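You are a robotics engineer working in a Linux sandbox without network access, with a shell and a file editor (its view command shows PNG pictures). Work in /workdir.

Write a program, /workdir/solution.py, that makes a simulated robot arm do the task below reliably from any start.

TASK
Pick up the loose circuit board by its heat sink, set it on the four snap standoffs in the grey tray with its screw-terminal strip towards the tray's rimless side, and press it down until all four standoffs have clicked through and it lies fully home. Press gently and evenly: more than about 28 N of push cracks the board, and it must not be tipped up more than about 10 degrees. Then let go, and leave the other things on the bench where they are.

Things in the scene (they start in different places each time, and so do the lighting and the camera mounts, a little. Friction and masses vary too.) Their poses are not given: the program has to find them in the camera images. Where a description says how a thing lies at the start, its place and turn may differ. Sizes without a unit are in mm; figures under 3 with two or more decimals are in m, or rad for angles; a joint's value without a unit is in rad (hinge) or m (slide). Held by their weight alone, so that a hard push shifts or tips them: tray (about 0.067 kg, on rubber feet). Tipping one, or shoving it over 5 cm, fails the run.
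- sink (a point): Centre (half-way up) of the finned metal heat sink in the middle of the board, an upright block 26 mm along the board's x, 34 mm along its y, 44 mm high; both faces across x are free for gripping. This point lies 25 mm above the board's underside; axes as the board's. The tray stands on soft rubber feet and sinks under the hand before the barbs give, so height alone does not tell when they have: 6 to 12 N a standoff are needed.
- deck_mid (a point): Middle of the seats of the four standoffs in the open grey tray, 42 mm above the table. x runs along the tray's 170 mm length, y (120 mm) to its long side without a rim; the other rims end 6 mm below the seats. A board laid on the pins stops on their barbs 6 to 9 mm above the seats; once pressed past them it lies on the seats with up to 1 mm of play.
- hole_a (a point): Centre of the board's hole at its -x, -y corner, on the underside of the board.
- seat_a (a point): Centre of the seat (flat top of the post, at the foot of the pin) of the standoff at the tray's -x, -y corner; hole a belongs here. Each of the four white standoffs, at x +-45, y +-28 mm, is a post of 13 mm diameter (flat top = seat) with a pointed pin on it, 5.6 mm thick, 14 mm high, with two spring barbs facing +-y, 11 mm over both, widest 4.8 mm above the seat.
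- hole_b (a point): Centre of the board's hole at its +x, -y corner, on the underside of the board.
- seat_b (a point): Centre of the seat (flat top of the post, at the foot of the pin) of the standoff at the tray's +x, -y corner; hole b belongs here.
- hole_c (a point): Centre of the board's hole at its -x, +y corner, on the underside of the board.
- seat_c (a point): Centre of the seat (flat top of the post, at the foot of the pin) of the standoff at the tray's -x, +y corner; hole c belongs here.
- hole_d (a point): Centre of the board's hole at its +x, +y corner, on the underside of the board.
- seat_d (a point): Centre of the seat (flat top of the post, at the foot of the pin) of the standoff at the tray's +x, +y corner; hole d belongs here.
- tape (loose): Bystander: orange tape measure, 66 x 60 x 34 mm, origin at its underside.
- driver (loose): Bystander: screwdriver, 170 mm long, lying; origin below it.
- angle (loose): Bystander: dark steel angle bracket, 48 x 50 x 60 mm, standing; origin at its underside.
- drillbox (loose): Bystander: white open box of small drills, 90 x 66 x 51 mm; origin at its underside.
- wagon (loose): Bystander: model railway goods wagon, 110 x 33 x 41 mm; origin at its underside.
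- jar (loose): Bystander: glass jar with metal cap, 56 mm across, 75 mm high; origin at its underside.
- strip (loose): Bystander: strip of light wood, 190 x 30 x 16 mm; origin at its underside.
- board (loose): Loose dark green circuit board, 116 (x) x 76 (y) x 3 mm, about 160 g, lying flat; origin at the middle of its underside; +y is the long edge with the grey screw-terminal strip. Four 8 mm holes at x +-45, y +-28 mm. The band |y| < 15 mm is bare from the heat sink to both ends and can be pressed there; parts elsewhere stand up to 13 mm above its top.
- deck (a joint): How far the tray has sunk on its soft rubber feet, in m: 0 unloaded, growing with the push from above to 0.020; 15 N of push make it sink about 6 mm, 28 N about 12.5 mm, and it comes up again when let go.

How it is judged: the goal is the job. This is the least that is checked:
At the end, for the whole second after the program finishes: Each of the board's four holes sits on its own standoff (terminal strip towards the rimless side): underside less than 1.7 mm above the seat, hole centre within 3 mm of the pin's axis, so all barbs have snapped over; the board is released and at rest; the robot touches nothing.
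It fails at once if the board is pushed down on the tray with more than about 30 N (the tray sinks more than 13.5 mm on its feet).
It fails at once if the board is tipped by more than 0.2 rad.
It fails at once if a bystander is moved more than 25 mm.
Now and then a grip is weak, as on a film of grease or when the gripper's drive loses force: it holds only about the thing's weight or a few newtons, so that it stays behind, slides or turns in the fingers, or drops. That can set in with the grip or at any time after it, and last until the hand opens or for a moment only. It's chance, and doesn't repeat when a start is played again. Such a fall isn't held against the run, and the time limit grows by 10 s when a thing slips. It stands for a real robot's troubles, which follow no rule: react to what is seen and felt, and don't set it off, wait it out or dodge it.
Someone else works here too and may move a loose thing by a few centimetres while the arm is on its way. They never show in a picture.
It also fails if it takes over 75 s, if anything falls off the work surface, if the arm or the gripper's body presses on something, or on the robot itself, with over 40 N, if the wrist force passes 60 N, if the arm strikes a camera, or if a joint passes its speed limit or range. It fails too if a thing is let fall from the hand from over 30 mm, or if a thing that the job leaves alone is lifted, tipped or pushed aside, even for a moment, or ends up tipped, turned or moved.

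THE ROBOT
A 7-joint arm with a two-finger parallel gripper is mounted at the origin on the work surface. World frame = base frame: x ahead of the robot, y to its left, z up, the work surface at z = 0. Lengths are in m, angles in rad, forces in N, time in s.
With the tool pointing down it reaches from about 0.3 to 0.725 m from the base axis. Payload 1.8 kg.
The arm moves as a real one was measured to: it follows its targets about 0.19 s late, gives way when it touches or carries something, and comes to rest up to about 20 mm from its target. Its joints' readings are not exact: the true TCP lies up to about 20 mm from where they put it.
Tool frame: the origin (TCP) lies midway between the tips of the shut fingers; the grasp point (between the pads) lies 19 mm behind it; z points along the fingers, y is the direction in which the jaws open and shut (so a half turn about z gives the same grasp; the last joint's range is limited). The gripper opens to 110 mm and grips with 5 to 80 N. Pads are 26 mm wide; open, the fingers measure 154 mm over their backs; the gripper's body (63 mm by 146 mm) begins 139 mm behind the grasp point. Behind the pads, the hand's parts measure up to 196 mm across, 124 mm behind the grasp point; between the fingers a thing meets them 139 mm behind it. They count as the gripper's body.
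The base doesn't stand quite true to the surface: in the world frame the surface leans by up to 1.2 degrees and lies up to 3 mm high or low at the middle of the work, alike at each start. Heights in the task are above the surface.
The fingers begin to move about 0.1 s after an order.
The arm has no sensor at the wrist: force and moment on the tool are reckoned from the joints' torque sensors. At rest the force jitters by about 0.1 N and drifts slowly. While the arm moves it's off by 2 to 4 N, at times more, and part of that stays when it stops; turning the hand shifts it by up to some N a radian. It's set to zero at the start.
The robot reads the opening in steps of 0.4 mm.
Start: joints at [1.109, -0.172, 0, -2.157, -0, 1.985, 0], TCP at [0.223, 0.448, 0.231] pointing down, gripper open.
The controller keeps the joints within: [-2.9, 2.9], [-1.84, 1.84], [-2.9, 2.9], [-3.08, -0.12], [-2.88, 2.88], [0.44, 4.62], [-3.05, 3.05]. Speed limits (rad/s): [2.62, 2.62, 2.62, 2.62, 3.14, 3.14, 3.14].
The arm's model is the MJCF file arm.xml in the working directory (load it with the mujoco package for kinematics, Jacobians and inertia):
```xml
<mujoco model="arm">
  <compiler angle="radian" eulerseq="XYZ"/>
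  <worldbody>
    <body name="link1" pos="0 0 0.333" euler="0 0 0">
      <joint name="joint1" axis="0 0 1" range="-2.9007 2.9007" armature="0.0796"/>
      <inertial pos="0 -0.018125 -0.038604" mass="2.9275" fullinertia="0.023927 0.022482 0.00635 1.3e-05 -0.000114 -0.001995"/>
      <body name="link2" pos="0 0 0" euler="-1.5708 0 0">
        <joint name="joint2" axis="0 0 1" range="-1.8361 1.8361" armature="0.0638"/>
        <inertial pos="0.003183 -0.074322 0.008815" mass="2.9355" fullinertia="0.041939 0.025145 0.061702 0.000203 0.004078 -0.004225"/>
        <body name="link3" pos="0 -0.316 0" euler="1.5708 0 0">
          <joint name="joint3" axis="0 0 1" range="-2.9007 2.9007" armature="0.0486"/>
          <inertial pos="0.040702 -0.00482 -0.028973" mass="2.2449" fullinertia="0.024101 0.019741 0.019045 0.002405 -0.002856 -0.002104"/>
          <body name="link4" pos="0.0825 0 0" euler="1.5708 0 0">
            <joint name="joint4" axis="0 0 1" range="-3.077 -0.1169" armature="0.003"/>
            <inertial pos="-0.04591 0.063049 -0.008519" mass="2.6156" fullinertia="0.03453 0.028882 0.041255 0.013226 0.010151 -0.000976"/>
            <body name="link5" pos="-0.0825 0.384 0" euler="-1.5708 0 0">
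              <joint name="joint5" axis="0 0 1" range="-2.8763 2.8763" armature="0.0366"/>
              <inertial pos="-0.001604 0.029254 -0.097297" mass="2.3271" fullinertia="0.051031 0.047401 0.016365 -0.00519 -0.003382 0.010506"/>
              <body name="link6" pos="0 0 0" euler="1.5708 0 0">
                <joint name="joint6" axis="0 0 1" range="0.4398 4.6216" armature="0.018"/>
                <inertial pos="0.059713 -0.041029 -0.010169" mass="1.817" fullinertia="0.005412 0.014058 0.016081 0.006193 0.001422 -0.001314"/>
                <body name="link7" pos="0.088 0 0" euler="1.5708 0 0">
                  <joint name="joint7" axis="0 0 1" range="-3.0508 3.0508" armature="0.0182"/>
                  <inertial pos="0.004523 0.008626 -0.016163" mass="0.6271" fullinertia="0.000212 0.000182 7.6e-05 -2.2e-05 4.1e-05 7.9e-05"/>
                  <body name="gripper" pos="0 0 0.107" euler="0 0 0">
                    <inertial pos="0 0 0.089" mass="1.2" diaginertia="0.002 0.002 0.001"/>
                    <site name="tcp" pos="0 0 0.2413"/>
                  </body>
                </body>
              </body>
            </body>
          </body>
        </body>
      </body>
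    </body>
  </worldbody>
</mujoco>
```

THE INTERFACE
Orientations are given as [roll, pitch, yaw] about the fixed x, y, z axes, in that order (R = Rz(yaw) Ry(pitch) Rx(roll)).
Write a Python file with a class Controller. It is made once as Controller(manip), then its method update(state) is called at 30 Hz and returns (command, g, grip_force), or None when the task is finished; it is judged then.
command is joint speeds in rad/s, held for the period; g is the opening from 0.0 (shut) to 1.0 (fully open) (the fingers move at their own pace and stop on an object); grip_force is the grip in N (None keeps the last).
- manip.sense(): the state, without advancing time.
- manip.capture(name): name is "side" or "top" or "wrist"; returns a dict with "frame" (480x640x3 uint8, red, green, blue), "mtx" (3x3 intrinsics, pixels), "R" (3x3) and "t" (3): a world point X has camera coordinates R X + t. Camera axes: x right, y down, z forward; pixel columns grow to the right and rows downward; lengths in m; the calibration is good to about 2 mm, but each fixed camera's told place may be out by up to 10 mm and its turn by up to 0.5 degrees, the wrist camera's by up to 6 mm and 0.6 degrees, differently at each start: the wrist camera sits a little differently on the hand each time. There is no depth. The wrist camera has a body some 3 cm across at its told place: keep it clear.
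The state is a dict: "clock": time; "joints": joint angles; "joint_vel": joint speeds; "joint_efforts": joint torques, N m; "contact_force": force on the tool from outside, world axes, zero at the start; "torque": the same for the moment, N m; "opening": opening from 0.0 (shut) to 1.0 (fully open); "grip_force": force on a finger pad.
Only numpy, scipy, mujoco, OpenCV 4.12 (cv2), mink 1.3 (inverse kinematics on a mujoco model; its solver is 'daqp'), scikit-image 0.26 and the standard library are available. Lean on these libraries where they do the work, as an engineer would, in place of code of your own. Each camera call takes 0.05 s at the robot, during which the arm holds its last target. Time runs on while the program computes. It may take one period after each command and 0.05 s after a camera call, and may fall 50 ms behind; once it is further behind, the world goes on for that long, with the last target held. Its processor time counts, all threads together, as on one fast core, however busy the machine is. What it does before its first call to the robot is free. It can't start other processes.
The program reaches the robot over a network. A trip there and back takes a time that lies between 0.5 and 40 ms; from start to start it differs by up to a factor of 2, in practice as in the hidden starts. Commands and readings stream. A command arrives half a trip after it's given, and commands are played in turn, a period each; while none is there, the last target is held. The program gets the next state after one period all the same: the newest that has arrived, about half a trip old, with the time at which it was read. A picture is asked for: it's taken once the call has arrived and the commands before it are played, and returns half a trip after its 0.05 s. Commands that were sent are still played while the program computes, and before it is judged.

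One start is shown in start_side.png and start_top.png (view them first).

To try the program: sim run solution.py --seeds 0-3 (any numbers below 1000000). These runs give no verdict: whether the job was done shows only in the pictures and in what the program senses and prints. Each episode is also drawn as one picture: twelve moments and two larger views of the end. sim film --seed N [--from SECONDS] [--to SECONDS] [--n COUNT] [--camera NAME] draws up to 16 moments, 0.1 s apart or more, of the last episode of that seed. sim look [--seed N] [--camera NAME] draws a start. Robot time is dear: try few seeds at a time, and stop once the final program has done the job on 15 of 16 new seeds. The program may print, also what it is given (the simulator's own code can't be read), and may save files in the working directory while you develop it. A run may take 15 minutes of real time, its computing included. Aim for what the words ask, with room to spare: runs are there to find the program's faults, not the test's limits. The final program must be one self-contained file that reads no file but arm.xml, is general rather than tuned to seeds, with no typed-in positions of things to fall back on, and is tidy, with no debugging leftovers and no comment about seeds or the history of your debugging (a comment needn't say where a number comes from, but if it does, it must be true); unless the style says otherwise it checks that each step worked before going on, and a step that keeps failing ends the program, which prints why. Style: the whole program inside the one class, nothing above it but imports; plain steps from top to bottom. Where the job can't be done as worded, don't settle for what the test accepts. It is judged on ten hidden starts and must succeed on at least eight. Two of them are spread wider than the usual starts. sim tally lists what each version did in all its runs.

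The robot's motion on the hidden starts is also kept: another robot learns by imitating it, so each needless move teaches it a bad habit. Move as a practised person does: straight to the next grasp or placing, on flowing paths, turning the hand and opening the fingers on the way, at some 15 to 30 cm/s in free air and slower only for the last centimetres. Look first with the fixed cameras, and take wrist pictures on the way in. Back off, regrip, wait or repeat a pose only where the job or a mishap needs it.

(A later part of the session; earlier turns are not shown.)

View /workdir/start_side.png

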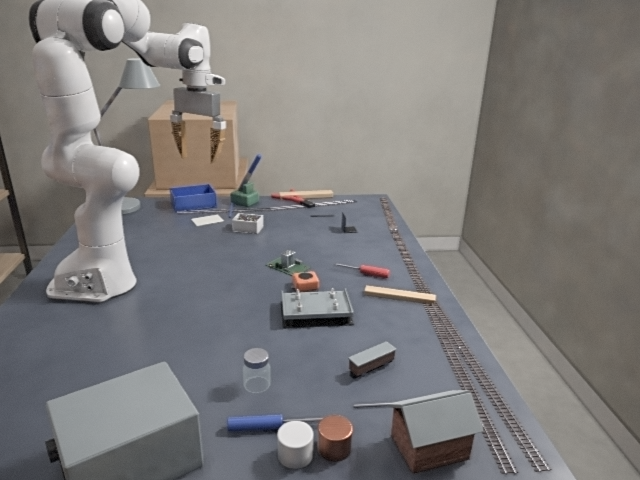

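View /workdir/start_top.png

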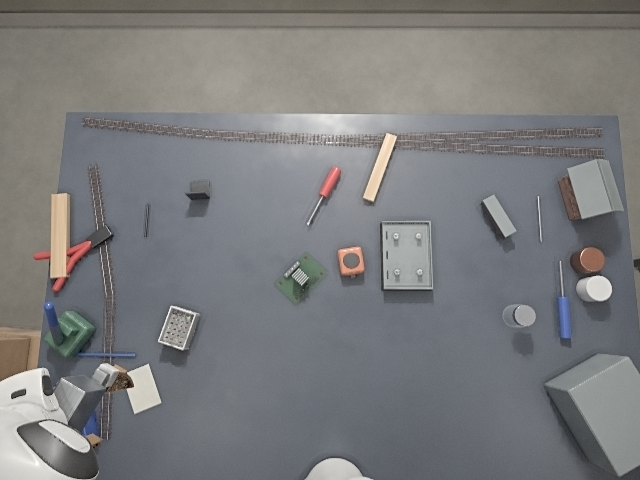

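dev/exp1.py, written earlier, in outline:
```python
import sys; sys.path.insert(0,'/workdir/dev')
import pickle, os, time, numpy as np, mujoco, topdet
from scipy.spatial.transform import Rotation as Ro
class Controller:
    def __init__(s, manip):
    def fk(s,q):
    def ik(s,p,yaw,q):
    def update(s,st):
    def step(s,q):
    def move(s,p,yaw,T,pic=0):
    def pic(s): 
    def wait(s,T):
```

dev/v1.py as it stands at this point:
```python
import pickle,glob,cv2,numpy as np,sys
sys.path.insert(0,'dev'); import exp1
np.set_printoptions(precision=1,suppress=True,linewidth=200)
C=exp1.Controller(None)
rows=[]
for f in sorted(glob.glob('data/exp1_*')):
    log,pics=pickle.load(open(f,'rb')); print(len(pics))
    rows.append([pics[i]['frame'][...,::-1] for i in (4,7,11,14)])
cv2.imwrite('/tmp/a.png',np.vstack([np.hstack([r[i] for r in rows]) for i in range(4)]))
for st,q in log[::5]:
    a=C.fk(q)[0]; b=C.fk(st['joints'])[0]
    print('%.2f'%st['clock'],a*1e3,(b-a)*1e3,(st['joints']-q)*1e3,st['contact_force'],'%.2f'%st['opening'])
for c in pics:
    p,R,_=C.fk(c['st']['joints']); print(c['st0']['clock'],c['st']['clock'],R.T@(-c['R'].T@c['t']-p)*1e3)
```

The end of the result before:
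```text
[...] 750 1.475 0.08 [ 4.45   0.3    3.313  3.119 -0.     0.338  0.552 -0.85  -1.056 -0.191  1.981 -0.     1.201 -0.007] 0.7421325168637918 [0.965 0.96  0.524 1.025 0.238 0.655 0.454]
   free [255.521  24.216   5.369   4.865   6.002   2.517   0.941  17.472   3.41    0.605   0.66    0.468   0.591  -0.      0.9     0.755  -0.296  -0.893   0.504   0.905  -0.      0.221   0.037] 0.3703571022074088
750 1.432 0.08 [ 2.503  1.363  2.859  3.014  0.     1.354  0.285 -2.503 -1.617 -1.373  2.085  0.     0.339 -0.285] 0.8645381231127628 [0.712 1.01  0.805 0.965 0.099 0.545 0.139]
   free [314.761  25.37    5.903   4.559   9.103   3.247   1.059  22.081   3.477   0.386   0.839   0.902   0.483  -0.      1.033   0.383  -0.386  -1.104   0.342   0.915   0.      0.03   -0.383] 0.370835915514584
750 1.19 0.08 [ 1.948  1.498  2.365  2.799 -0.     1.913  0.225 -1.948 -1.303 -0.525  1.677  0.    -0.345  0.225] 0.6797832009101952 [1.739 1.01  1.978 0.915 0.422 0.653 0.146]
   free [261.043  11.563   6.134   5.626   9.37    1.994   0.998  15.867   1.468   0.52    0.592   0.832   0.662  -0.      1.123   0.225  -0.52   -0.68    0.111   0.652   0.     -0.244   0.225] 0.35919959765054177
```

```bash
cd /workdir; cat > dev/arm.py <<'E'
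import numpy as np,mujoco
KQ=np.array([40,30,50,25,35,25,10.]);KD=np.array([4,6,5,5,3,2,1.])
class Arm:
    def __init__(s,q,x):
        s.M=mujoco.MjModel.from_xml_path('/workdir/arm.xml'); s.M.opt.gravity[:]=0; s.M.opt.timestep=1/240; s.M.opt.integrator=3
        s.M.dof_frictionloss[:]=abs(x[:7]); s.M.dof_solimp[:,:2]=.99; s.M.dof_solref[:,0]=.01; s.bias=x[7:14]; s.M.dof_damping[:]=KD*x[14:21]
        s.Kx=np.repeat([400*x[21],15*x[22]],3); s.Dx=np.repeat([37*x[23],2*x[24]],3); s.delay=x[25]; s.lp=x[26]
        s.D=mujoco.MjData(s.M); s.D.qpos[:]=q; s.J=np.zeros((6,7)); mujoco.mj_forward(s.M,s.D); s.qf=np.array(q); s.ext=None
    def step(s,qc):
        s.qf+=(qc-s.qf)*min(1,1/240/abs(s.lp))
        J=s.J; mujoco.mj_jacSite(s.M,s.D,J[:3],J[3:],0); e=s.qf-s.D.qpos
        w=s.Kx*(J@e)-s.Dx*(J@s.D.qvel)
        if s.ext is not None: w=w+s.ext(s.D)
        s.D.qfrc_applied[:]=KQ*e+J.T@w-s.bias
        mujoco.mj_step(s.M,s.D)
E
cat > dev/id3.py <<'E'
import pickle,glob,numpy as np,sys
sys.path.insert(0,'dev'); from arm import *
from scipy.optimize import least_squares
from multiprocessing import Pool
np.set_printoptions(precision=3,suppress=True,linewidth=200)
def go(f):
    log,pics=pickle.load(open(f,'rb'))
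    t=np.array([s['clock'] for s,q in log]);Q=np.array([q for s,q in log]);q=np.array([s['joints'] for s,q in log])
    tc=np.r_[t[1:]-1/30,t[-1]]; T=np.c_[tc+1e-4,tc+1/30-2e-4].ravel(); QQ=np.stack([np.r_[Q[:1],Q[:-1]],Q],1).reshape(-1,7)
    ts=np.arange(0,t[-1],1/240)
    x0=np.r_[.6,.7,.6,.7,.5,.8,.3,np.zeros(7),np.ones(11),.03,.03]
    def res(x):
        a=Arm(q[0],x); c=np.stack([np.interp(ts-x[25],T,QQ[:,j]) for j in range(7)],1); o=[]
        for ci in c: o.append(a.D.qpos.copy()); a.step(ci)
        o=np.array(o); return np.r_[(np.stack([np.interp(t,ts,o[:,j]) for j in range(7)],1)-q).ravel(),(x-x0)*.005]
    r=least_squares(lambda y:res(y-1),x0+1,diff_step=.003,max_nfev=15); x=r.x-1
    print(f,x,r.fun[:-27].reshape(-1,7).std(0)*1e3); return x
with Pool(3) as p: np.save('data/armfit.npy',p.map(go,sorted(glob.glob('data/exp1_*'))))
E
time OMP_NUM_THREADS=1 python dev/id3.py
```

```text
data/exp1_161.pkl [ 0.595  1.014  0.453  0.765  0.77   0.912 -0.387 -0.049 -1.285  0.944  1.158 -0.578  0.313 -0.641  1.277  1.122  1.942  1.04   1.19   1.336  1.275  0.802  2.432  0.903  2.458  0.06   0.005] [1.011 1.762 0.97  2.107 0.166 2.416 1.293]
data/exp1_187.pkl [ 0.724  1.11   0.641  0.726  0.785  0.908  0.242 -0.495 -1.026  0.345  0.877  0.084  0.017  0.252  1.3    1.031  1.134  1.124  1.001  1.142  1.25   0.767  0.903  0.851  0.964  0.06   0.002] [0.741 1.569 0.323 2.168 0.189 2.053 1.074]
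data/exp1_-63.pkl [ 0.994  0.905  0.644  0.759  1.393  0.796  0.565 -0.335 -0.982  0.253  1.131 -0.346  0.346 -0.002  1.384  0.988  0.862  0.847  1.024  1.356  1.117  0.774  1.005  0.841  1.224  0.061  0.003] [1.028 2.144 0.997 2.953 1.041 1.771 1.27 ]

real	0m12.231s
user	0m33.089s
sys	0m0.168s
```

```bash
cd /workdir; cat > dev/tune.py <<'E'
import numpy as np,sys
sys.path.insert(0,'dev'); from arm import *; import exp1
from multiprocessing import Pool
np.set_printoptions(precision=3,suppress=True,linewidth=200)
C=exp1.Controller(None); X=np.load('data/armfit.npy')
FR=np.array([.7,1,.55,.75,.7,.85,.3])
def mj(u): u=np.clip(u,0,1); return u**3*(10-15*u+6*u*u)
def scen(seed):
    r=np.random.default_rng(seed); p=np.r_[r.uniform(.42,.62),r.uniform(-.3,.3),.01,r.uniform(-1.5,1.5)]
    mv=[(0,.9,np.r_[0,0,.085,0]),(.4,1.7,np.r_[r.uniform(-.1,.1),-np.sign(p[1])*.3,0,r.uniform(-1,1)]),(1.5,.6,np.r_[r.normal(0,.007,2),0,.02]),(1.8,.9,np.r_[0,0,-.025,0]),(2.1,.4,np.r_[r.normal(0,.0015,2),0,0]),(3,.7,np.r_[0,0,-.015,0]),(4.2,.5,np.r_[.01,.003,0,0])]
    ts=np.arange(0,5.6,1/60); q=np.array([p[1]*2,.2,0,-2.2,0,2.4,0]); Q=[];KK=[];DD=[];JJ=[]
    q=C.ik(p[:3],p[3],C.ik(p[:3],p[3],q))
    for t in ts:
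        x=p+sum(d*mj((t-a)/T) for a,T,d in mv); q=C.ik(x[:3],x[3],q); Q.append(q); J=C.fk(q)[2]; JJ.append(J)
        KK.append(np.linalg.inv(np.diag(KQ)+J.T@(np.repeat([320,15],3)[:,None]*J))); DD.append(np.diag(KD*1.15)+J.T@(np.repeat([32,2],3)[:,None]*J))
    x=X[seed%3].copy(); x[:7]=FR*r.uniform(.7,1.35,7); x[22]=1; x[24]=1.1;x[25]=.06+[0,.01,.03][seed//3%3]
    return ts,np.array(Q),KK,DD,JJ,x
S=[scen(i) for i in range(9)]
def run(P,sc,verb=0):
    kp,ki,ff,v0,kf,dl,fv,sm=P; ts,Q,KK,DD,JJ,x=sc; a=Arm(Q[0],x); qc=Q[0]+KK[0]@x[7:14]; I=KK[0]@x[7:14]*.5; buf=[qc]*int(x[25]*240); a.qf=qc.copy(); i=0;n=0; E=[];V=[];fr=np.zeros(7);A=[]
    while i<len(ts)-5:
        v=(Q[i+1]-Q[max(i-1,0)])*30; k=max(i-dl*60,0); ex=Q[int(k)]+(k%1)*(Q[int(k)+1]-Q[int(k)]); err=ex-a.D.qpos
        I=I+ki*np.clip(err,-.004,.004)/30
        fr+=sm*(FR*ff*np.tanh((v+kf*err)/v0)-fr)
        tg=Q[i]+KK[i]@(fv*DD[i]@v+fr)+kp*err+I
        E.append(np.r_[ts[i],JJ[i]@err]); V.append(JJ[i][:3]@(tg-qc)*30);A.append(JJ[i][:3]@a.D.qvel)
        for j in range(8): buf.append(qc+(tg-qc)*(j+1)/8); a.step(buf.pop(0))
        qc=tg;i+=2;n+=1
        if n%8==0 and 1<ts[min(i,len(ts)-1)]<3.2:
            for j in range(12): buf.append(qc); a.step(buf.pop(0))
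            i+=3
    E=np.array(E);V=np.array(V); m=E[:,0]>2.6; e=np.linalg.norm(E[:,1:4],axis=1)*1e3; r=np.linalg.norm(E[:,4:],axis=1)*1e3
    if verb: print(e[::5].round(1),r[m].max())
    return np.sqrt((e[m]**2).mean()),e[m].max(),e.max(),np.sqrt((r[m]**2).mean()),np.sqrt((np.diff(V,axis=0)[E[1:,0]>3.3]**2).mean())*1e3,np.sqrt((np.array(A)[E[:,0]>5]**2).mean())*1e3
def cost(P):
    r=np.mean([run(P,s) for s in S],0); return r@[1,.4,.05,.15,.04,.15],r
if __name__=='__main__':
  mu=np.log([1,3,.7,.03,4,.11,.8,.6]); sd=np.array([.5,.6,.3,.6,.6,.2,.2,.3]); rg=np.random.default_rng(0)
  with Pool(4) as p:
    for it in range(10):
        Z=mu+sd*rg.normal(size=(40,8)); Z[:,7]=np.minimum(Z[:,7],0); R=p.map(cost,np.exp(Z)); o=np.argsort([r[0] for r in R])[:8]; mu=Z[o].mean(0); sd=.5*sd+.5*Z[o].std(0); print(np.exp(mu),R[o[0]])
  for s in S: run(np.exp(mu),s,1)
E
time OMP_NUM_THREADS=1 python dev/tune.py
```

```text
[0.992 2.417 0.624 0.025 3.879 0.131 0.827 0.68 ] (np.float64(4.755785506247111), array([1.831, 3.29 , 8.94 , 5.157, 4.64 , 1.348]))
[0.759 1.777 0.71  0.022 4.442 0.144 0.827 0.722] (np.float64(4.234088320464924), array([ 1.423,  3.232,  6.296,  2.803, 10.684,  2.371]))
[0.718 1.52  0.662 0.015 4.762 0.143 0.834 0.775] (np.float64(4.525371163793649), array([1.718, 3.056, 8.211, 4.824, 5.936, 1.421]))
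[0.604 1.215 0.695 0.012 3.799 0.149 0.785 0.776] (np.float64(4.2588804064440655), array([1.637, 2.907, 7.427, 4.79 , 5.197, 1.079]))
[0.546 1.047 0.756 0.017 4.716 0.152 0.776 0.794] (np.float64(4.138507034102418), array([1.604, 2.659, 7.601, 5.137, 5.582, 0.646]))
[0.487 0.964 0.826 0.017 4.67  0.153 0.741 0.786] (np.float64(3.9044792849995797), array([1.439, 2.514, 7.454, 4.699, 6.817, 0.731]))
[0.471 0.954 0.861 0.023 4.32  0.154 0.713 0.849] (np.float64(4.025776167441808), array([1.483, 2.809, 7.029, 3.761, 9.894, 0.721]))
[0.466 0.942 0.866 0.023 4.314 0.158 0.715 0.798] (np.float64(3.9428478407690752), array([1.535, 2.514, 7.473, 5.01 , 5.367, 0.419]))
[0.481 0.893 0.872 0.02  4.528 0.162 0.683 0.824] (np.float64(3.882335749120551), array([1.442, 2.554, 7.258, 4.373, 6.956, 0.812]))
[0.444 0.897 0.858 0.021 4.869 0.164 0.634 0.854] (np.float64(3.750178341757828), array([1.377, 2.471, 6.833, 4.325, 7.146, 0.726]))
[0.  0.  2.5 5.2 1.4 3.7 3.3 3.9 6.3 5.  4.9 2.2 2.3 2.2 1.4 1.4 1.3 1.2 1.1 1.7 0.8 1.1 0.9 0.8 0.8 0.8 1.8 1.1 1.1 1.  0.9] 6.083870921645305
[0.  0.  2.5 4.7 1.9 2.7 3.4 2.7 5.6 5.4 5.5 3.3 1.9 1.7 1.4 2.3 2.2 2.  1.2 1.7 1.2 1.7 1.6 1.5 1.5 1.1 1.7 0.8 0.8 0.5 0.5] 5.287255544268825
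[0.  0.  2.3 4.2 0.9 2.9 2.5 3.3 6.  4.9 4.9 2.7 1.2 2.1 2.2 2.1 2.  1.9 1.7 1.5 1.5 1.8 1.6 1.5 1.5 1.1 1.3 0.8 0.8 0.7 0.7] 3.7329423345997923
[0.  0.  2.4 5.  1.7 3.1 3.5 2.6 4.  3.9 4.9 4.3 1.4 2.1 1.5 2.  1.2 1.  0.7 1.4 0.9 1.5 1.5 1.4 1.3 0.7 1.7 0.8 1.1 0.9 0.9] 7.120628265537991
[0.  0.  2.9 7.3 4.4 2.6 3.5 2.6 4.8 4.7 5.6 3.2 2.3 2.5 2.5 2.7 2.5 2.4 1.6 2.6 1.9 2.  1.9 1.8 1.7 0.7 2.4 0.9 0.8 0.5 0.5] 7.966392462604355
[0.  0.  2.7 6.8 3.3 3.7 4.4 1.8 5.  4.2 4.8 2.9 2.  1.  1.4 1.2 0.9 0.8 0.4 1.4 0.5 1.4 1.4 1.3 1.3 0.5 1.6 0.4 0.8 0.6 0.5] 7.964491836061223
[0.  0.  2.7 7.6 4.6 3.7 6.6 4.  1.9 1.4 4.2 3.8 3.9 2.3 1.8 3.1 0.7 1.  1.5 1.5 1.3 2.2 0.7 0.4 0.4 0.5 0.8 2.2 2.2 1.9 1.7] 7.1125587619772865
[0.  0.  3.1 8.4 5.9 2.6 5.3 3.3 4.7 1.9 3.5 3.3 2.5 1.5 0.9 3.1 1.6 0.9 0.6 1.1 0.8 2.4 1.9 1.2 1.1 0.7 0.8 0.7 1.3 1.2 1.2] 8.957013660133985
[0.  0.  3.  8.6 5.8 4.3 7.5 3.1 3.5 1.3 4.1 3.3 3.5 1.7 0.9 2.9 1.1 0.5 0.8 1.5 0.7 2.3 1.5 0.5 0.5 0.4 1.7 1.7 1.8 1.8 1.7] 7.833509268201718

real	0m29.984s
user	1m36.734s
sys	0m0.323s
```

```bash
cd /workdir; python - <<'E'
s=open('dev/tune.py').read()
s=s.replace("kp,ki,ff,v0,kf,dl,fv,sm=P","kp,ki,ff,v0,kf,dl,fv,sm,kd,wr,cl,kx=P")
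s=s.replace("I=KK[0]@x[7:14]*.5;","I=x[7:14]*0+X[:,7:14].mean(0)*.8;")
s=s.replace("I=I+ki*np.clip(err,-.004,.004)/30","""k2=int(k); ve=(Q[k2+1]-Q[k2])*60-a.D.qvel; J=JJ[i]; ee=err+kd*ve; Ji=np.linalg.pinv(J); w=ee-Ji@(np.repeat([0,1-wr],3)*(J@ee))
        I=I+ki*np.linalg.solve(KK[i],np.clip(w,-cl,cl))/30""")
s=s.replace("(v+kf*err)","(v+kf*w)").replace("tg=Q[i]+KK[i]@(fv*DD[i]@v+fr)+kp*err+I","tg=Q[i]+KK[i]@(fv*DD[i]@v+fr+I+J[:3].T@(kx*J[:3]@ee))+kp*w")
s=s.replace("np.log([1,3,.7,.03,4,.11,.8,.6]); sd=np.array([.5,.6,.3,.6,.6,.2,.2,.3])","np.log([.8,1.5,.85,.02,5,.15,.7,.85,.07,.6,.004,300]); sd=np.array([.6,.7,.2,.6,.6,.2,.2,.2,.5,.5,.6,.8])").replace("(40,8)","(64,12)").replace("range(10)","range(18)").replace("[:8]; mu","[:12]; mu").replace("[1,.4,.05,.15,.04,.15]","[1.5,.5,.03,.08,.03,.1]")
open('dev/tune.py','w').write(s)
E
time OMP_NUM_THREADS=1 python dev/tune.py | tail -14
```

```text
[  0.852   0.869   1.005   0.017   4.777   0.182   0.502   0.783   0.077   1.027   0.006 246.582] (np.float64(2.55577410720573), array([ 0.609,  1.341,  5.762,  3.395, 16.945,  0.192]))
[  0.874   0.814   1.009   0.017   4.643   0.184   0.506   0.773   0.076   1.037   0.006 255.872] (np.float64(2.582305821971028), array([ 0.647,  1.356,  5.904,  3.79 , 14.325,  0.231]))
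[  0.885   0.878   1.005   0.018   4.645   0.184   0.494   0.761   0.075   1.01    0.006 260.233] (np.float64(2.5597437463060637), array([ 0.63 ,  1.343,  5.648,  3.542, 15.91 ,  0.126]))
[  0.911   0.862   1.006   0.018   4.782   0.186   0.485   0.751   0.075   1.022   0.006 261.426] (np.float64(2.5204393332699304), array([ 0.628,  1.348,  5.855,  3.622, 13.853,  0.233]))
[  0.923   0.878   1.007   0.018   4.649   0.188   0.479   0.753   0.075   1.026   0.006 269.644] (np.float64(2.520062524216279), array([ 0.613,  1.304,  5.715,  3.153, 16.64 ,  0.253]))
[0.  0.  0.8 1.  1.2 2.6 2.  1.9 6.3 2.3 3.7 1.7 1.7 1.1 0.4 0.8 0.5 0.5 0.4 0.5 0.2 0.5 0.4 0.4 0.4 0.6 0.8 0.9 0.6 0.6 0.6] 3.0716742618767237
[0.  0.  0.8 1.2 1.  2.3 2.  2.1 6.1 2.3 5.4 1.  2.1 1.5 0.8 0.4 0.5 0.4 0.5 0.4 0.9 0.5 0.4 0.4 0.4 0.7 0.6 0.7 0.1 0.2 0.2] 5.2057078981953975
[0.  0.  0.6 0.9 1.2 2.3 1.8 2.  6.4 2.2 4.8 1.1 1.1 0.7 0.6 0.3 0.3 0.4 0.5 0.6 0.8 0.4 0.5 0.5 0.5 0.5 0.5 0.6 0.5 0.5 0.4] 3.7989590866666
[0.  0.  0.8 0.9 1.2 2.5 2.5 1.7 5.6 1.5 5.1 2.  2.2 1.7 0.8 0.3 0.5 0.5 0.3 0.4 0.2 0.6 0.2 0.2 0.2 0.6 0.4 0.7 0.7 0.7 0.7] 4.835315830430192
[0.  0.  1.4 3.  0.8 1.6 1.2 1.3 5.1 2.  4.8 1.7 1.5 1.3 1.5 1.  0.8 0.7 0.8 0.9 0.6 0.9 0.6 0.5 0.5 0.6 0.2 0.7 0.4 0.4 0.3] 7.302506974032445
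[0.  0.  1.  2.6 1.  2.4 1.  1.5 5.  2.2 4.7 1.5 1.7 1.  0.6 0.7 0.8 0.7 0.4 0.1 0.4 0.4 0.3 0.3 0.3 0.4 0.2 0.9 0.6 0.6 0.6] 7.237672642851579
[0.  0.  0.9 2.9 1.  3.3 2.5 1.  1.4 2.7 1.6 3.7 0.5 1.2 1.7 0.9 0.3 0.5 0.7 1.  1.1 0.6 0.6 0.5 0.5 0.7 1.  1.2 0.3 0.3 0.3] 4.144142561055747
[0.  0.  1.6 3.8 0.8 2.4 1.1 2.8 2.1 3.1 1.9 3.3 1.3 1.5 2.  1.  0.9 0.9 0.2 0.9 1.1 0.8 0.3 0.3 0.3 0.3 0.8 0.7 0.7 0.7 0.7] 6.11844542676908
[0.  0.  1.3 4.2 1.4 3.2 1.6 1.  1.5 3.2 1.9 4.  0.7 0.5 1.5 0.8 0.3 0.3 0.7 0.7 0.9 0.7 0.4 0.2 0.2 0.5 0.3 1.2 0.8 0.8 0.8] 5.605960722189616
WARNING: Nan, Inf or huge value in QACC at DOF 0. The simulation is unstable. Time = 2.9167.

WARNING: Nan, Inf or huge value in QACC at DOF 0. The simulation is unstable. Time = 2.9500.

WARNING: Nan, Inf or huge value in QACC at DOF 0. The simulation is unstable. Time = 2.4167.

WARNING: Nan, Inf or huge value in QACC at DOF 0. The simulation is unstable. Time = 2.5958.

WARNING: Nan, Inf or huge value in QACC at DOF 0. The simulation is unstable. Time = 2.8625.

WARNING: Nan, Inf or huge value in QACC at DOF 0. The simulation is unstable. Time = 2.6958.

WARNING: Nan, Inf or huge value in QACC at DOF 0. The simulation is unstable. Time = 3.6500.

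WARNING: Nan, Inf or huge value in QACC at DOF 0. The simulation is unstable. Time = 3.6208.

WARNING: Nan, Inf or huge value in QACC at DOF 0. The simulation is unstable. Time = 4.4125.

WARNING: Nan, Inf or huge value in QACC at DOF 0. The simulation is unstable. Time = 3.7500.

WARNING: Nan, Inf or huge value in QACC at DOF 0. The simulation is unstable. Time = 4.1542.

WARNING: Nan, Inf or huge value in QACC at DOF 0. The simulation is unstable. Time = 3.0042.

WARNING: Nan, Inf or huge value in QACC at DOF 0. The simulation is unstable. Time = 2.9500.

WARNING: Nan, Inf or huge value in QACC at DOF 0. The simulation is unstable. Time = 2.3417.

WARNING: Nan, Inf or huge value in QACC at DOF 0. The simulation is unstable. Time = 3.4708.

WARNING: Nan, Inf or huge value in QACC at DOF 2. The simulation is unstable. Time = 2.7167.

WARNING: Nan, Inf or huge value in QACC at DOF 0. The simulation is unstable. Time = 2.9125.

WARNING: Nan, Inf or huge value in QACC at DOF 0. The simulation is unstable. Time = 2.8792.

WARNING: Nan, Inf or huge value in QACC at DOF 0. The simulation is unstable. Time = 2.7500.

WARNING: Nan, Inf or huge value in QACC at DOF 0. The simulation is unstable. Time = 3.3333.

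WARNING: Nan, Inf or huge value in QACC at DOF 0. The simulation is unstable. Time = 3.3875.

WARNING: Nan, Inf or huge value in QACC at DOF 0. The simulation is unstable. Time = 5.3000.

WARNING: Nan, Inf or huge value in QACC at DOF 0. The simulation is unstable. Time = 1.9792.

WARNING: Nan, Inf or huge value in QACC at DOF 1. The simulation is unstable. Time = 1.9333.

WARNING: Nan, Inf or huge value in QACC at DOF 0. The simulation is unstable. Time = 1.9792.

WARNING: Nan, Inf or huge value in QACC at DOF 0. The simulation is unstable. Time = 2.1167.

WARNING: Nan, Inf or huge value in QACC at DOF 0. The simulation is unstable. Time = 2.1292.

WARNING: Nan, Inf or huge value in QACC at DOF 0. The simulation is unstable. Time = 2.1375.

WARNING: Nan, Inf or huge value in QACC at DOF 0. The simulation is unstable. Time = 2.3750.

WARNING: Nan, Inf or huge value in QACC at DOF 0. The simulation is unstable. Time = 2.6292.

WARNING: Nan, Inf or huge value in QACC at DOF 0. The simulation is unstable. Time = 2.2833.

WARNING: Nan, Inf or huge value in QACC at DOF 2. The simulation is unstable. Time = 3.1792.

WARNING: Nan, Inf or huge value in QACC at DOF 5. The simulation is unstable. Time = 3.4750.

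WARNING: Nan, Inf or huge value in QACC at DOF 0. The simulation is unstable. Time = 2.5750.

WARNING: Nan, Inf or huge value in QACC at DOF 0. The simulation is unstable. Time = 4.3167.

WARNING: Nan, Inf or huge value in QACC at DOF 0. The simulation is unstable. Time = 3.3750.

WARNING: Nan, Inf or huge value in QACC at DOF 0. The simulation is unstable. Time = 3.2042.

WARNING: Nan, Inf or huge value in QACC at DOF 5. The simulation is unstable. Time = 3.0833.

WARNING: Nan, Inf or huge value in QACC at DOF 0. The simulation is unstable. Time = 2.8125.

WARNING: Nan, Inf or huge value in QACC at DOF 0. The simulation is unstable. Time = 3.2542.

WARNING: Nan, Inf or huge value in QACC at DOF 0. The simulation is unstable. Time = 5.0042.

WARNING: Nan, Inf or huge value in QACC at DOF 0. The simulation is unstable. Time = 3.7875.

WARNING: Nan, Inf or huge value in QACC at DOF 0. The simulation is unstable. Time = 4.0708.

WARNING: Nan, Inf or huge value in QACC at DOF 0. The simulation is unstable. Time = 4.3000.

WARNING: Nan, Inf or huge value in QACC at DOF 0. The simulation is unstable. Time = 1.3583.

WARNING: Nan, Inf or huge value in QACC at DOF 1. The simulation is unstable. Time = 1.7167.

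WARNING: Nan, Inf or huge value in QACC at DOF 0. The simulation is unstable. Time = 3.4875.

WARNING: Nan, Inf or huge value in QACC at DOF 0. The simulation is unstable. Time = 1.3292.

WARNING: Nan, Inf or huge value in QACC at DOF 0. The simulation is unstable. Time = 3.5333.

WARNING: Nan, Inf or huge value in QACC at DOF 1. The simulation is unstable. Time = 2.8250.

WARNING: Nan, Inf or huge value in QACC at DOF 2. The simulation is unstable. Time = 1.9208.

WARNING: Nan, Inf or huge value in QACC at DOF 0. The simulation is unstable. Time = 3.6667.

WARNING: Nan, Inf or huge value in QACC at DOF 0. The simulation is unstable. Time = 1.3500.

WARNING: Nan, Inf or huge value in QACC at DOF 0. The simulation is unstable. Time = 4.3583.

WARNING: Nan, Inf or huge value in QACC at DOF 0. The simulation is unstable. Time = 1.3333.

WARNING: Nan, Inf or huge value in QACC at DOF 0. The simulation is unstable. Time = 3.6875.

WARNING: Nan, Inf or huge value in QACC at DOF 0. The simulation is unstable. Time = 5.0500.

WARNING: Nan, Inf or huge value in QACC at DOF 2. The simulation is unstable. Time = 1.6167.

WARNING: Nan, Inf or huge value in QACC at DOF 0. The simulation is unstable. Time = 3.4333.

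WARNING: Nan, Inf or huge value in QACC at DOF 0. The simulation is unstable. Time = 3.2417.

WARNING: Nan, Inf or huge value in QACC at DOF 3. The simulation is unstable. Time = 2.8375.

WARNING: Nan, Inf or huge value in QACC at DOF 0. The simulation is unstable. Time = 4.7917.

WARNING: Nan, Inf or huge value in QACC at DOF 0. The simulation is unstable. Time = 3.7458.

WARNING: Nan, Inf or huge value in QACC at DOF 0. The simulation is unstable. Time = 1.7417.

WARNING: Nan, Inf or huge value in QACC at DOF 0. The simulation is unstable. Time = 4.4542.

WARNING: Nan, Inf or huge value in QACC at DOF 0. The simulation is unstable. Time = 5.1792.

WARNING: Nan, Inf or huge value in QACC at DOF 5. The simulation is unstable. Time = 4.2208.

WARNING: Nan, Inf or huge value in QACC at DOF 0. The simulation is unstable. Time = 4.6292.

WARNING: Nan, Inf or huge value in QACC at DOF 2. The simulation is unstable. Time = 4.2875.

WARNING: Nan, Inf or huge value in QACC at DOF 0. The simulation is unstable. Time = 3.1417.

WARNING: Nan, Inf or huge value in QACC at DOF 5. The simulation is unstable. Time = 5.1875.

WARNING: Nan, Inf or huge value in QACC at DOF 0. The simulation is unstable. Time = 3.7583.

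WARNING: Nan, Inf or huge value in QACC at DOF 0. The simulation is unstable. Time = 4.4667.

WARNING: Nan, Inf or huge value in QACC at DOF 0. The simulation is unstable. Time = 3.8958.

WARNING: Nan, Inf or huge value in QACC at DOF 0. The simulation is unstable. Time = 3.7625.

WARNING: Nan, Inf or huge value in QACC at DOF 4. The simulation is unstable. Time = 2.0625.

WARNING: Nan, Inf or huge value in QACC at DOF 0. The simulation is unstable. Time = 1.9625.

WARNING: Nan, Inf or huge value in QACC at DOF 0. The simulation is unstable. Time = 2.0083.

WARNING: Nan, Inf or huge value in QACC at DOF 0. The simulation is unstable. Time = 2.1958.

WARNING: Nan, Inf or huge value in QACC at DOF 0. The simulation is unstable. Time = 2.1167.

WARNING: Nan, Inf or huge value in QACC at DOF 2. The simulation is unstable. Time = 1.9917.

WARNING: Nan, Inf or huge value in QACC at DOF 0. The simulation is unstable. Time = 2.3458.

WARNING: Nan, Inf or huge value in QACC at DOF 0. The simulation is unstable. Time = 3.4958.

WARNING: Nan, Inf or huge value in QACC at DOF 1. The simulation is unstable. Time = 2.1458.

WARNING: Nan, Inf or huge value in QACC at DOF 5. The simulation is unstable. Time = 2.1292.

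WARNING: Nan, Inf or huge value in QACC at DOF 0. The simulation is unstable. Time = 2.0750.

WARNING: Nan, Inf or huge value in QACC at DOF 1. The simulation is unstable. Time = 2.2792.

WARNING: Nan, Inf or huge value in QACC at DOF 0. The simulation is unstable. Time = 1.7417.

WARNING: Nan, Inf or huge value in QACC at DOF 0. The simulation is unstable. Time = 2.1417.

WARNING: Nan, Inf or huge value in QACC at DOF 0. The simulation is unstable. Time = 1.9333.

WARNING: Nan, Inf or huge value in QACC at DOF 4. The simulation is unstable. Time = 3.3000.

WARNING: Nan, Inf or huge value in QACC at DOF 0. The simulation is unstable. Time = 2.4208.

WARNING: Nan, Inf or huge value in QACC at DOF 0. The simulation is unstable. Time = 2.0000.

WARNING: Nan, Inf or huge value in QACC at DOF 0. The simulation is unstable. Time = 3.3667.

WARNING: Nan, Inf or huge value in QACC at DOF 0. The simulation is unstable. Time = 2.5500.

WARNING: Nan, Inf or huge value in QACC at DOF 4. The simulation is unstable. Time = 3.0583.

WARNING: Nan, Inf or huge value in QACC at DOF 0. The simulation is unstable. Time = 4.1792.

WARNING: Nan, Inf or huge value in QACC at DOF 0. The simulation is unstable. Time = 3.9792.

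WARNING: Nan, Inf or huge value in QACC at DOF 2. The simulation is unstable. Time = 4.3833.

WARNING: Nan, Inf or huge value in QACC at DOF 1. The simulation is unstable. Time = 4.8833.

WARNING: Nan, Inf or huge value in QACC at DOF 0. The simulation is unstable. Time = 3.5583.

WARNING: Nan, Inf or huge value in QACC at DOF 0. The simulation is unstable. Time = 4.1792.

WARNING: Nan, Inf or huge value in QACC at DOF 0. The simulation is unstable. Time = 3.7250.

WARNING: Nan, Inf or huge value in QACC at DOF 0. The simulation is unstable. Time = 3.3500.

WARNING: Nan, Inf or huge value in QACC at DOF 0. The simulation is unstable. Time = 4.2000.

WARNING: Nan, Inf or huge value in QACC at DOF 0. The simulation is unstable. Time = 3.5417.

WARNING: Nan, Inf or huge value in QACC at DOF 2. The simulation is unstable. Time = 4.3750.

WARNING: Nan, Inf or huge value in QACC at DOF 3. The simulation is unstable. Time = 3.3583.

WARNING: Nan, Inf or huge value in QACC at DOF 0. The simulation is unstable. Time = 5.3417.

WARNING: Nan, Inf or huge value in QACC at DOF 1. The simulation is unstable. Time = 2.0667.

WARNING: Nan, Inf or huge value in QACC at DOF 0. The simulation is unstable. Time = 2.0875.

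WARNING: Nan, Inf or huge value in QACC at DOF 0. The simulation is unstable. Time = 2.0583.

WARNING: Nan, Inf or huge value in QACC at DOF 0. The simulation is unstable. Time = 1.7833.

WARNING: Nan, Inf or huge value in QACC at DOF 1. The simulation is unstable. Time = 2.0875.

WARNING: Nan, Inf or huge value in QACC at DOF 0. The simulation is unstable. Time = 2.0875.

WARNING: Nan, Inf or huge value in QACC at DOF 0. The simulation is unstable. Time = 4.6458.

WARNING: Nan, Inf or huge value in QACC at DOF 0. The simulation is unstable. Time = 2.4250.

WARNING: Nan, Inf or huge value in QACC at DOF 0. The simulation is unstable. Time = 2.1458.

WARNING: Nan, Inf or huge value in QACC at DOF 0. The simulation is unstable. Time = 2.5667.

WARNING: Nan, Inf or huge value in QACC at DOF 2. The simulation is unstable. Time = 2.2750.

WARNING: Nan, Inf or huge value in QACC at DOF 0. The simulation is unstable. Time = 2.1125.

WARNING: Nan, Inf or huge value in QACC at DOF 0. The simulation is unstable. Time = 1.9792.

WARNING: Nan, Inf or huge value in QACC at DOF 0. The simulation is unstable. Time = 2.1667.

WARNING: Nan, Inf or huge value in QACC at DOF 1. The simulation is unstable. Time = 1.9083.

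WARNING: Nan, Inf or huge value in QACC at DOF 0. The simulation is unstable. Time = 3.0333.

WARNING: Nan, Inf or huge value in QACC at DOF 0. The simulation is unstable. Time = 2.5958.

WARNING: Nan, Inf or huge value in QACC at DOF 0. The simulation is unstable. Time = 2.3500.

WARNING: Nan, Inf or huge value in QACC at DOF 0. The simulation is unstable. Time = 4.9667.

WARNING: Nan, Inf or huge value in QACC at DOF 0. The simulation is unstable. Time = 2.4417.

WARNING: Nan, Inf or huge value in QACC at DOF 0. The simulation is unstable. Time = 2.3250.

WARNING: Nan, Inf or huge value in QACC at DOF 1. The simulation is unstable. Time = 5.4750.

WARNING: Nan, Inf or huge value in QACC at DOF 0. The simulation is unstable. Time = 5.4083.

WARNING: Nan, Inf or huge value in QACC at DOF 0. The simulation is unstable. Time = 2.1292.

WARNING: Nan, Inf or huge value in QACC at DOF 0. The simulation is unstable. Time = 2.3333.

WARNING: Nan, Inf or huge value in QACC at DOF 0. The simulation is unstable. Time = 5.4167.

WARNING: Nan, Inf or huge value in QACC at DOF 3. The simulation is unstable. Time = 2.1375.

WARNING: Nan, Inf or huge value in QACC at DOF 0. The simulation is unstable. Time = 5.1167.

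WARNING: Nan, Inf or huge value in QACC at DOF 0. The simulation is unstable. Time = 2.6625.

WARNING: Nan, Inf or huge value in QACC at DOF 0. The simulation is unstable. Time = 2.2833.

WARNING: Nan, Inf or huge value in QACC at DOF 2. The simulation is unstable. Time = 4.3042.

WARNING: Nan, Inf or huge value in QACC at DOF 0. The simulation is unstable. Time = 2.6208.

WARNING: Nan, Inf or huge value in QACC at DOF 0. The simulation is unstable. Time = 2.8917.

WARNING: Nan, Inf or huge value in QACC at DOF 0. The simulation is unstable. Time = 2.6875.

WARNING: Nan, Inf or huge value in QACC at DOF 1. The simulation is unstable. Time = 3.6417.

WARNING: Nan, Inf or huge value in QACC at DOF 0. The simulation is unstable. Time = 3.2875.

WARNING: Nan, Inf or huge value in QACC at DOF 0. The simulation is unstable. Time = 3.4625.

WARNING: Nan, Inf or huge value in QACC at DOF 2. The simulation is unstable. Time = 3.5083.

WARNING: Nan, Inf or huge value in QACC at DOF 0. The simulation is unstable. Time = 3.4000.
< truncated lines 296-331 >
...ING: Nan, Inf or huge value in QACC at DOF 0. The simulation is unstable. Time = 2.7583.

WARNING: Nan, Inf or huge value in QACC at DOF 0. The simulation is unstable. Time = 4.0583.

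WARNING: Nan, Inf or huge value in QACC at DOF 3. The simulation is unstable. Time = 3.3208.

WARNING: Nan, Inf or huge value in QACC at DOF 0. The simulation is unstable. Time = 4.7500.

WARNING: Nan, Inf or huge value in QACC at DOF 0. The simulation is unstable. Time = 4.3708.

WARNING: Nan, Inf or huge value in QACC at DOF 0. The simulation is unstable. Time = 4.9292.

WARNING: Nan, Inf or huge value in QACC at DOF 0. The simulation is unstable. Time = 4.5333.

WARNING: Nan, Inf or huge value in QACC at DOF 0. The simulation is unstable. Time = 3.3708.

WARNING: Nan, Inf or huge value in QACC at DOF 2. The simulation is unstable. Time = 3.3083.

WARNING: Nan, Inf or huge value in QACC at DOF 2. The simulation is unstable. Time = 3.5667.

WARNING: Nan, Inf or huge value in QACC at DOF 0. The simulation is unstable. Time = 3.8375.

WARNING: Nan, Inf or huge value in QACC at DOF 0. The simulation is unstable. Time = 3.9250.

WARNING: Nan, Inf or huge value in QACC at DOF 3. The simulation is unstable. Time = 4.0333.

WARNING: Nan, Inf or huge value in QACC at DOF 0. The simulation is unstable. Time = 4.8083.

WARNING: Nan, Inf or huge value in QACC at DOF 0. The simulation is unstable. Time = 4.0375.

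WARNING: Nan, Inf or huge value in QACC at DOF 1. The simulation is unstable. Time = 4.6625.

WARNING: Nan, Inf or huge value in QACC at DOF 0. The simulation is unstable. Time = 3.4708.

WARNING: Nan, Inf or huge value in QACC at DOF 0. The simulation is unstable. Time = 4.4833.

WARNING: Nan, Inf or huge value in QACC at DOF 0. The simulation is unstable. Time = 4.3583.

WARNING: Nan, Inf or huge value in QACC at DOF 0. The simulation is unstable. Time = 4.7375.

WARNING: Nan, Inf or huge value in QACC at DOF 0. The simulation is unstable. Time = 4.9542.

WARNING: Nan, Inf or huge value in QACC at DOF 0. The simulation is unstable. Time = 3.9125.

WARNING: Nan, Inf or huge value in QACC at DOF 0. The simulation is unstable. Time = 4.7750.

WARNING: Nan, Inf or huge value in QACC at DOF 0. The simulation is unstable. Time = 3.7750.

WARNING: Nan, Inf or huge value in QACC at DOF 0. The simulation is unstable. Time = 4.5167.

WARNING: Nan, Inf or huge value in QACC at DOF 0. The simulation is unstable. Time = 2.5792.

WARNING: Nan, Inf or huge value in QACC at DOF 0. The simulation is unstable. Time = 2.0458.

WARNING: Nan, Inf or huge value in QACC at DOF 2. The simulation is unstable. Time = 1.6667.

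WARNING: Nan, Inf or huge value in QACC at DOF 0. The simulation is unstable. Time = 2.0292.

WARNING: Nan, Inf or huge value in QACC at DOF 0. The simulation is unstable. Time = 1.9792.

WARNING: Nan, Inf or huge value in QACC at DOF 0. The simulation is unstable. Time = 1.8167.

WARNING: Nan, Inf or huge value in QACC at DOF 0. The simulation is unstable. Time = 2.3125.

WARNING: Nan, Inf or huge value in QACC at DOF 0. The simulation is unstable. Time = 2.6875.

WARNING: Nan, Inf or huge value in QACC at DOF 0. The simulation is unstable. Time = 2.2542.

WARNING: Nan, Inf or huge value in QACC at DOF 0. The simulation is unstable. Time = 4.7083.

WARNING: Nan, Inf or huge value in QACC at DOF 0. The simulation is unstable. Time = 5.0250.

WARNING: Nan, Inf or huge value in QACC at DOF 1. The simulation is unstable. Time = 5.1667.

WARNING: Nan, Inf or huge value in QACC at DOF 1. The simulation is unstable. Time = 4.4667.

WARNING: Nan, Inf or huge value in QACC at DOF 0. The simulation is unstable. Time = 4.7917.

WARNING: Nan, Inf or huge value in QACC at DOF 0. The simulation is unstable. Time = 4.3625.

WARNING: Nan, Inf or huge value in QACC at DOF 0. The simulation is unstable. Time = 4.4708.

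WARNING: Nan, Inf or huge value in QACC at DOF 0. The simulation is unstable. Time = 4.3042.

WARNING: Nan, Inf or huge value in QACC at DOF 0. The simulation is unstable. Time = 4.8458.

WARNING: Nan, Inf or huge value in QACC at DOF 0. The simulation is unstable. Time = 4.6792.

WARNING: Nan, Inf or huge value in QACC at DOF 5. The simulation is unstable. Time = 5.2583.

WARNING: Nan, Inf or huge value in QACC at DOF 0. The simulation is unstable. Time = 4.1542.

WARNING: Nan, Inf or huge value in QACC at DOF 5. The simulation is unstable. Time = 3.8375.

WARNING: Nan, Inf or huge value in QACC at DOF 0. The simulation is unstable. Time = 3.0583.

WARNING: Nan, Inf or huge value in QACC at DOF 0. The simulation is unstable. Time = 3.9958.

WARNING: Nan, Inf or huge value in QACC at DOF 2. The simulation is unstable. Time = 3.5833.

WARNING: Nan, Inf or huge value in QACC at DOF 0. The simulation is unstable. Time = 3.0792.

WARNING: Nan, Inf or huge value in QACC at DOF 2. The simulation is unstable. Time = 3.7208.

WARNING: Nan, Inf or huge value in QACC at DOF 0. The simulation is unstable. Time = 3.4542.

WARNING: Nan, Inf or huge value in QACC at DOF 0. The simulation is unstable. Time = 3.3917.

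WARNING: Nan, Inf or huge value in QACC at DOF 0. The simulation is unstable. Time = 5.0708.

WARNING: Nan, Inf or huge value in QACC at DOF 0. The simulation is unstable. Time = 5.5125.

WARNING: Nan, Inf or huge value in QACC at DOF 0. The simulation is unstable. Time = 3.6417.

WARNING: Nan, Inf or huge value in QACC at DOF 0. The simulation is unstable. Time = 4.1417.

WARNING: Nan, Inf or huge value in QACC at DOF 0. The simulation is unstable. Time = 3.1833.

WARNING: Nan, Inf or huge value in QACC at DOF 1. The simulation is unstable. Time = 4.4000.

WARNING: Nan, Inf or huge value in QACC at DOF 0. The simulation is unstable. Time = 4.2458.

WARNING: Nan, Inf or huge value in QACC at DOF 0. The simulation is unstable. Time = 4.2708.

WARNING: Nan, Inf or huge value in QACC at DOF 0. The simulation is unstable. Time = 4.6042.

WARNING: Nan, Inf or huge value in QACC at DOF 0. The simulation is unstable. Time = 4.6125.

WARNING: Nan, Inf or huge value in QACC at DOF 0. The simulation is unstable. Time = 4.3625.

WARNING: Nan, Inf or huge value in QACC at DOF 0. The simulation is unstable. Time = 3.3583.

WARNING: Nan, Inf or huge value in QACC at DOF 0. The simulation is unstable. Time = 3.9375.

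WARNING: Nan, Inf or huge value in QACC at DOF 0. The simulation is unstable. Time = 3.3833.

WARNING: Nan, Inf or huge value in QACC at DOF 0. The simulation is unstable. Time = 3.3292.

WARNING: Nan, Inf or huge value in QACC at DOF 1. The simulation is unstable. Time = 4.0708.

WARNING: Nan, Inf or huge value in QACC at DOF 0. The simulation is unstable. Time = 2.8375.

WARNING: Nan, Inf or huge value in QACC at DOF 1. The simulation is unstable. Time = 4.9708.

WARNING: Nan, Inf or huge value in QACC at DOF 0. The simulation is unstable. Time = 4.1417.

WARNING: Nan, Inf or huge value in QACC at DOF 0. The simulation is unstable. Time = 3.6625.

WARNING: Nan, Inf or huge value in QACC at DOF 2. The simulation is unstable. Time = 2.8667.

WARNING: Nan, Inf or huge value in QACC at DOF 0. The simulation is unstable. Time = 3.5208.

WARNING: Nan, Inf or huge value in QACC at DOF 0. The simulation is unstable. Time = 2.5500.

WARNING: Nan, Inf or huge value in QACC at DOF 0. The simulation is unstable. Time = 3.4500.

WARNING: Nan, Inf or huge value in QACC at DOF 0. The simulation is unstable. Time = 3.0083.

WARNING: Nan, Inf or huge value in QACC at DOF 0. The simulation is unstable. Time = 3.2583.

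WARNING: Nan, Inf or huge value in QACC at DOF 1. The simulation is unstable. Time = 2.6917.

WARNING: Nan, Inf or huge value in QACC at DOF 0. The simulation is unstable. Time = 3.9833.

WARNING: Nan, Inf or huge value in QACC at DOF 2. The simulation is unstable. Time = 2.7958.

WARNING: Nan, Inf or huge value in QACC at DOF 0. The simulation is unstable. Time = 3.5458.

WARNING: Nan, Inf or huge value in QACC at DOF 3. The simulation is unstable. Time = 2.5208.

WARNING: Nan, Inf or huge value in QACC at DOF 2. The simulation is unstable. Time = 4.2375.

WARNING: Nan, Inf or huge value in QACC at DOF 0. The simulation is unstable. Time = 3.6333.

WARNING: Nan, Inf or huge value in QACC at DOF 0. The simulation is unstable. Time = 4.1417.

WARNING: Nan, Inf or huge value in QACC at DOF 0. The simulation is unstable. Time = 4.3667.

WARNING: Nan, Inf or huge value in QACC at DOF 0. The simulation is unstable. Time = 4.5583.

WARNING: Nan, Inf or huge value in QACC at DOF 0. The simulation is unstable. Time = 3.6083.

WARNING: Nan, Inf or huge value in QACC at DOF 0. The simulation is unstable. Time = 4.0917.

WARNING: Nan, Inf or huge value in QACC at DOF 0. The simulation is unstable. Time = 2.2542.

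WARNING: Nan, Inf or huge value in QACC at DOF 0. The simulation is unstable. Time = 2.0292.

WARNING: Nan, Inf or huge value in QACC at DOF 1. The simulation is unstable. Time = 2.0875.

WARNING: Nan, Inf or huge value in QACC at DOF 0. The simulation is unstable. Time = 2.3875.

WARNING: Nan, Inf or huge value in QACC at DOF 0. The simulation is unstable. Time = 2.3000.

WARNING: Nan, Inf or huge value in QACC at DOF 4. The simulation is unstable. Time = 2.4083.

WARNING: Nan, Inf or huge value in QACC at DOF 3. The simulation is unstable. Time = 3.4042.

WARNING: Nan, Inf or huge value in QACC at DOF 0. The simulation is unstable. Time = 3.1083.

WARNING: Nan, Inf or huge value in QACC at DOF 0. The simulation is unstable. Time = 2.7500.

WARNING: Nan, Inf or huge value in QACC at DOF 1. The simulation is unstable. Time = 2.8500.

WARNING: Nan, Inf or huge value in QACC at DOF 0. The simulation is unstable. Time = 2.2542.

WARNING: Nan, Inf or huge value in QACC at DOF 0. The simulation is unstable. Time = 2.4375.

WARNING: Nan, Inf or huge value in QACC at DOF 0. The simulation is unstable. Time = 2.6542.

WARNING: Nan, Inf or huge value in QACC at DOF 1. The simulation is unstable. Time = 2.4958.

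WARNING: Nan, Inf or huge value in QACC at DOF 0. The simulation is unstable. Time = 2.3250.

WARNING: Nan, Inf or huge value in QACC at DOF 0. The simulation is unstable. Time = 3.0708.

WARNING: Nan, Inf or huge value in QACC at DOF 0. The simulation is unstable. Time = 3.2958.

WARNING: Nan, Inf or huge value in QACC at DOF 3. The simulation is unstable. Time = 3.5458.

WARNING: Nan, Inf or huge value in QACC at DOF 0. The simulation is unstable. Time = 3.2000.

WARNING: Nan, Inf or huge value in QACC at DOF 1. The simulation is unstable. Time = 3.6250.

WARNING: Nan, Inf or huge value in QACC at DOF 0. The simulation is unstable. Time = 4.3125.

WARNING: Nan, Inf or huge value in QACC at DOF 0. The simulation is unstable. Time = 4.1167.

WARNING: Nan, Inf or huge value in QACC at DOF 0. The simulation is unstable. Time = 3.5667.

WARNING: Nan, Inf or huge value in QACC at DOF 0. The simulation is unstable. Time = 4.2250.

WARNING: Nan, Inf or huge value in QACC at DOF 0. The simulation is unstable. Time = 4.1375.

WARNING: Nan, Inf or huge value in QACC at DOF 0. The simulation is unstable. Time = 4.2792.

WARNING: Nan, Inf or huge value in QACC at DOF 3. The simulation is unstable. Time = 3.8458.

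WARNING: Nan, Inf or huge value in QACC at DOF 4. The simulation is unstable. Time = 3.9375.

WARNING: Nan, Inf or huge value in QACC at DOF 0. The simulation is unstable. Time = 3.4917.

WARNING: Nan, Inf or huge value in QACC at DOF 0. The simulation is unstable. Time = 3.7500.

WARNING: Nan, Inf or huge value in QACC at DOF 1. The simulation is unstable. Time = 3.7375.

WARNING: Nan, Inf or huge value in QACC at DOF 1. The simulation is unstable. Time = 3.8333.

WARNING: Nan, Inf or huge value in QACC at DOF 0. The simulation is unstable. Time = 4.2250.

WARNING: Nan, Inf or huge value in QACC at DOF 2. The simulation is unstable. Time = 4.6792.

WARNING: Nan, Inf or huge value in QACC at DOF 0. The simulation is unstable. Time = 4.7000.

WARNING: Nan, Inf or huge value in QACC at DOF 0. The simulation is unstable. Time = 3.6292.

WARNING: Nan, Inf or huge value in QACC at DOF 0. The simulation is unstable. Time = 4.0833.

WARNING: Nan, Inf or huge value in QACC at DOF 0. The simulation is unstable. Time = 3.7583.

WARNING: Nan, Inf or huge value in QACC at DOF 0. The simulation is unstable. Time = 4.4875.

WARNING: Nan, Inf or huge value in QACC at DOF 5. The simulation is unstable. Time = 4.3250.

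WARNING: Nan, Inf or huge value in QACC at DOF 0. The simulation is unstable. Time = 5.5042.

WARNING: Nan, Inf or huge value in QACC at DOF 0. The simulation is unstable. Time = 2.7750.

WARNING: Nan, Inf or huge value in QACC at DOF 0. The simulation is unstable. Time = 5.1917.

WARNING: Nan, Inf or huge value in QACC at DOF 0. The simulation is unstable. Time = 3.5625.

WARNING: Nan, Inf or huge value in QACC at DOF 0. The simulation is unstable. Time = 3.0792.

WARNING: Nan, Inf or huge value in QACC at DOF 0. The simulation is unstable. Time = 3.7958.

WARNING: Nan, Inf or huge value in QACC at DOF 0. The simulation is unstable. Time = 2.3000.

WARNING: Nan, Inf or huge value in QACC at DOF 4. The simulation is unstable. Time = 3.7500.

WARNING: Nan, Inf or huge value in QACC at DOF 0. The simulation is unstable. Time = 5.3375.

WARNING: Nan, Inf or huge value in QACC at DOF 0. The simulation is unstable. Time = 4.6375.

WARNING: Nan, Inf or huge value in QACC at DOF 0. The simulation is unstable. Time = 3.1250.

WARNING: Nan, Inf or huge value in QACC at DOF 0. The simulation is unstable. Time = 4.5292.

WARNING: Nan, Inf or huge value in QACC at DOF 0. The simulation is unstable. Time = 4.4125.

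WARNING: Nan, Inf or huge value in QACC at DOF 0. The simulation is unstable. Time = 4.0875.

WARNING: Nan, Inf or huge value in QACC at DOF 0. The simulation is unstable. Time = 4.3667.


real	1m43.321s
user	6m39.517s
sys	0m1.097s
```

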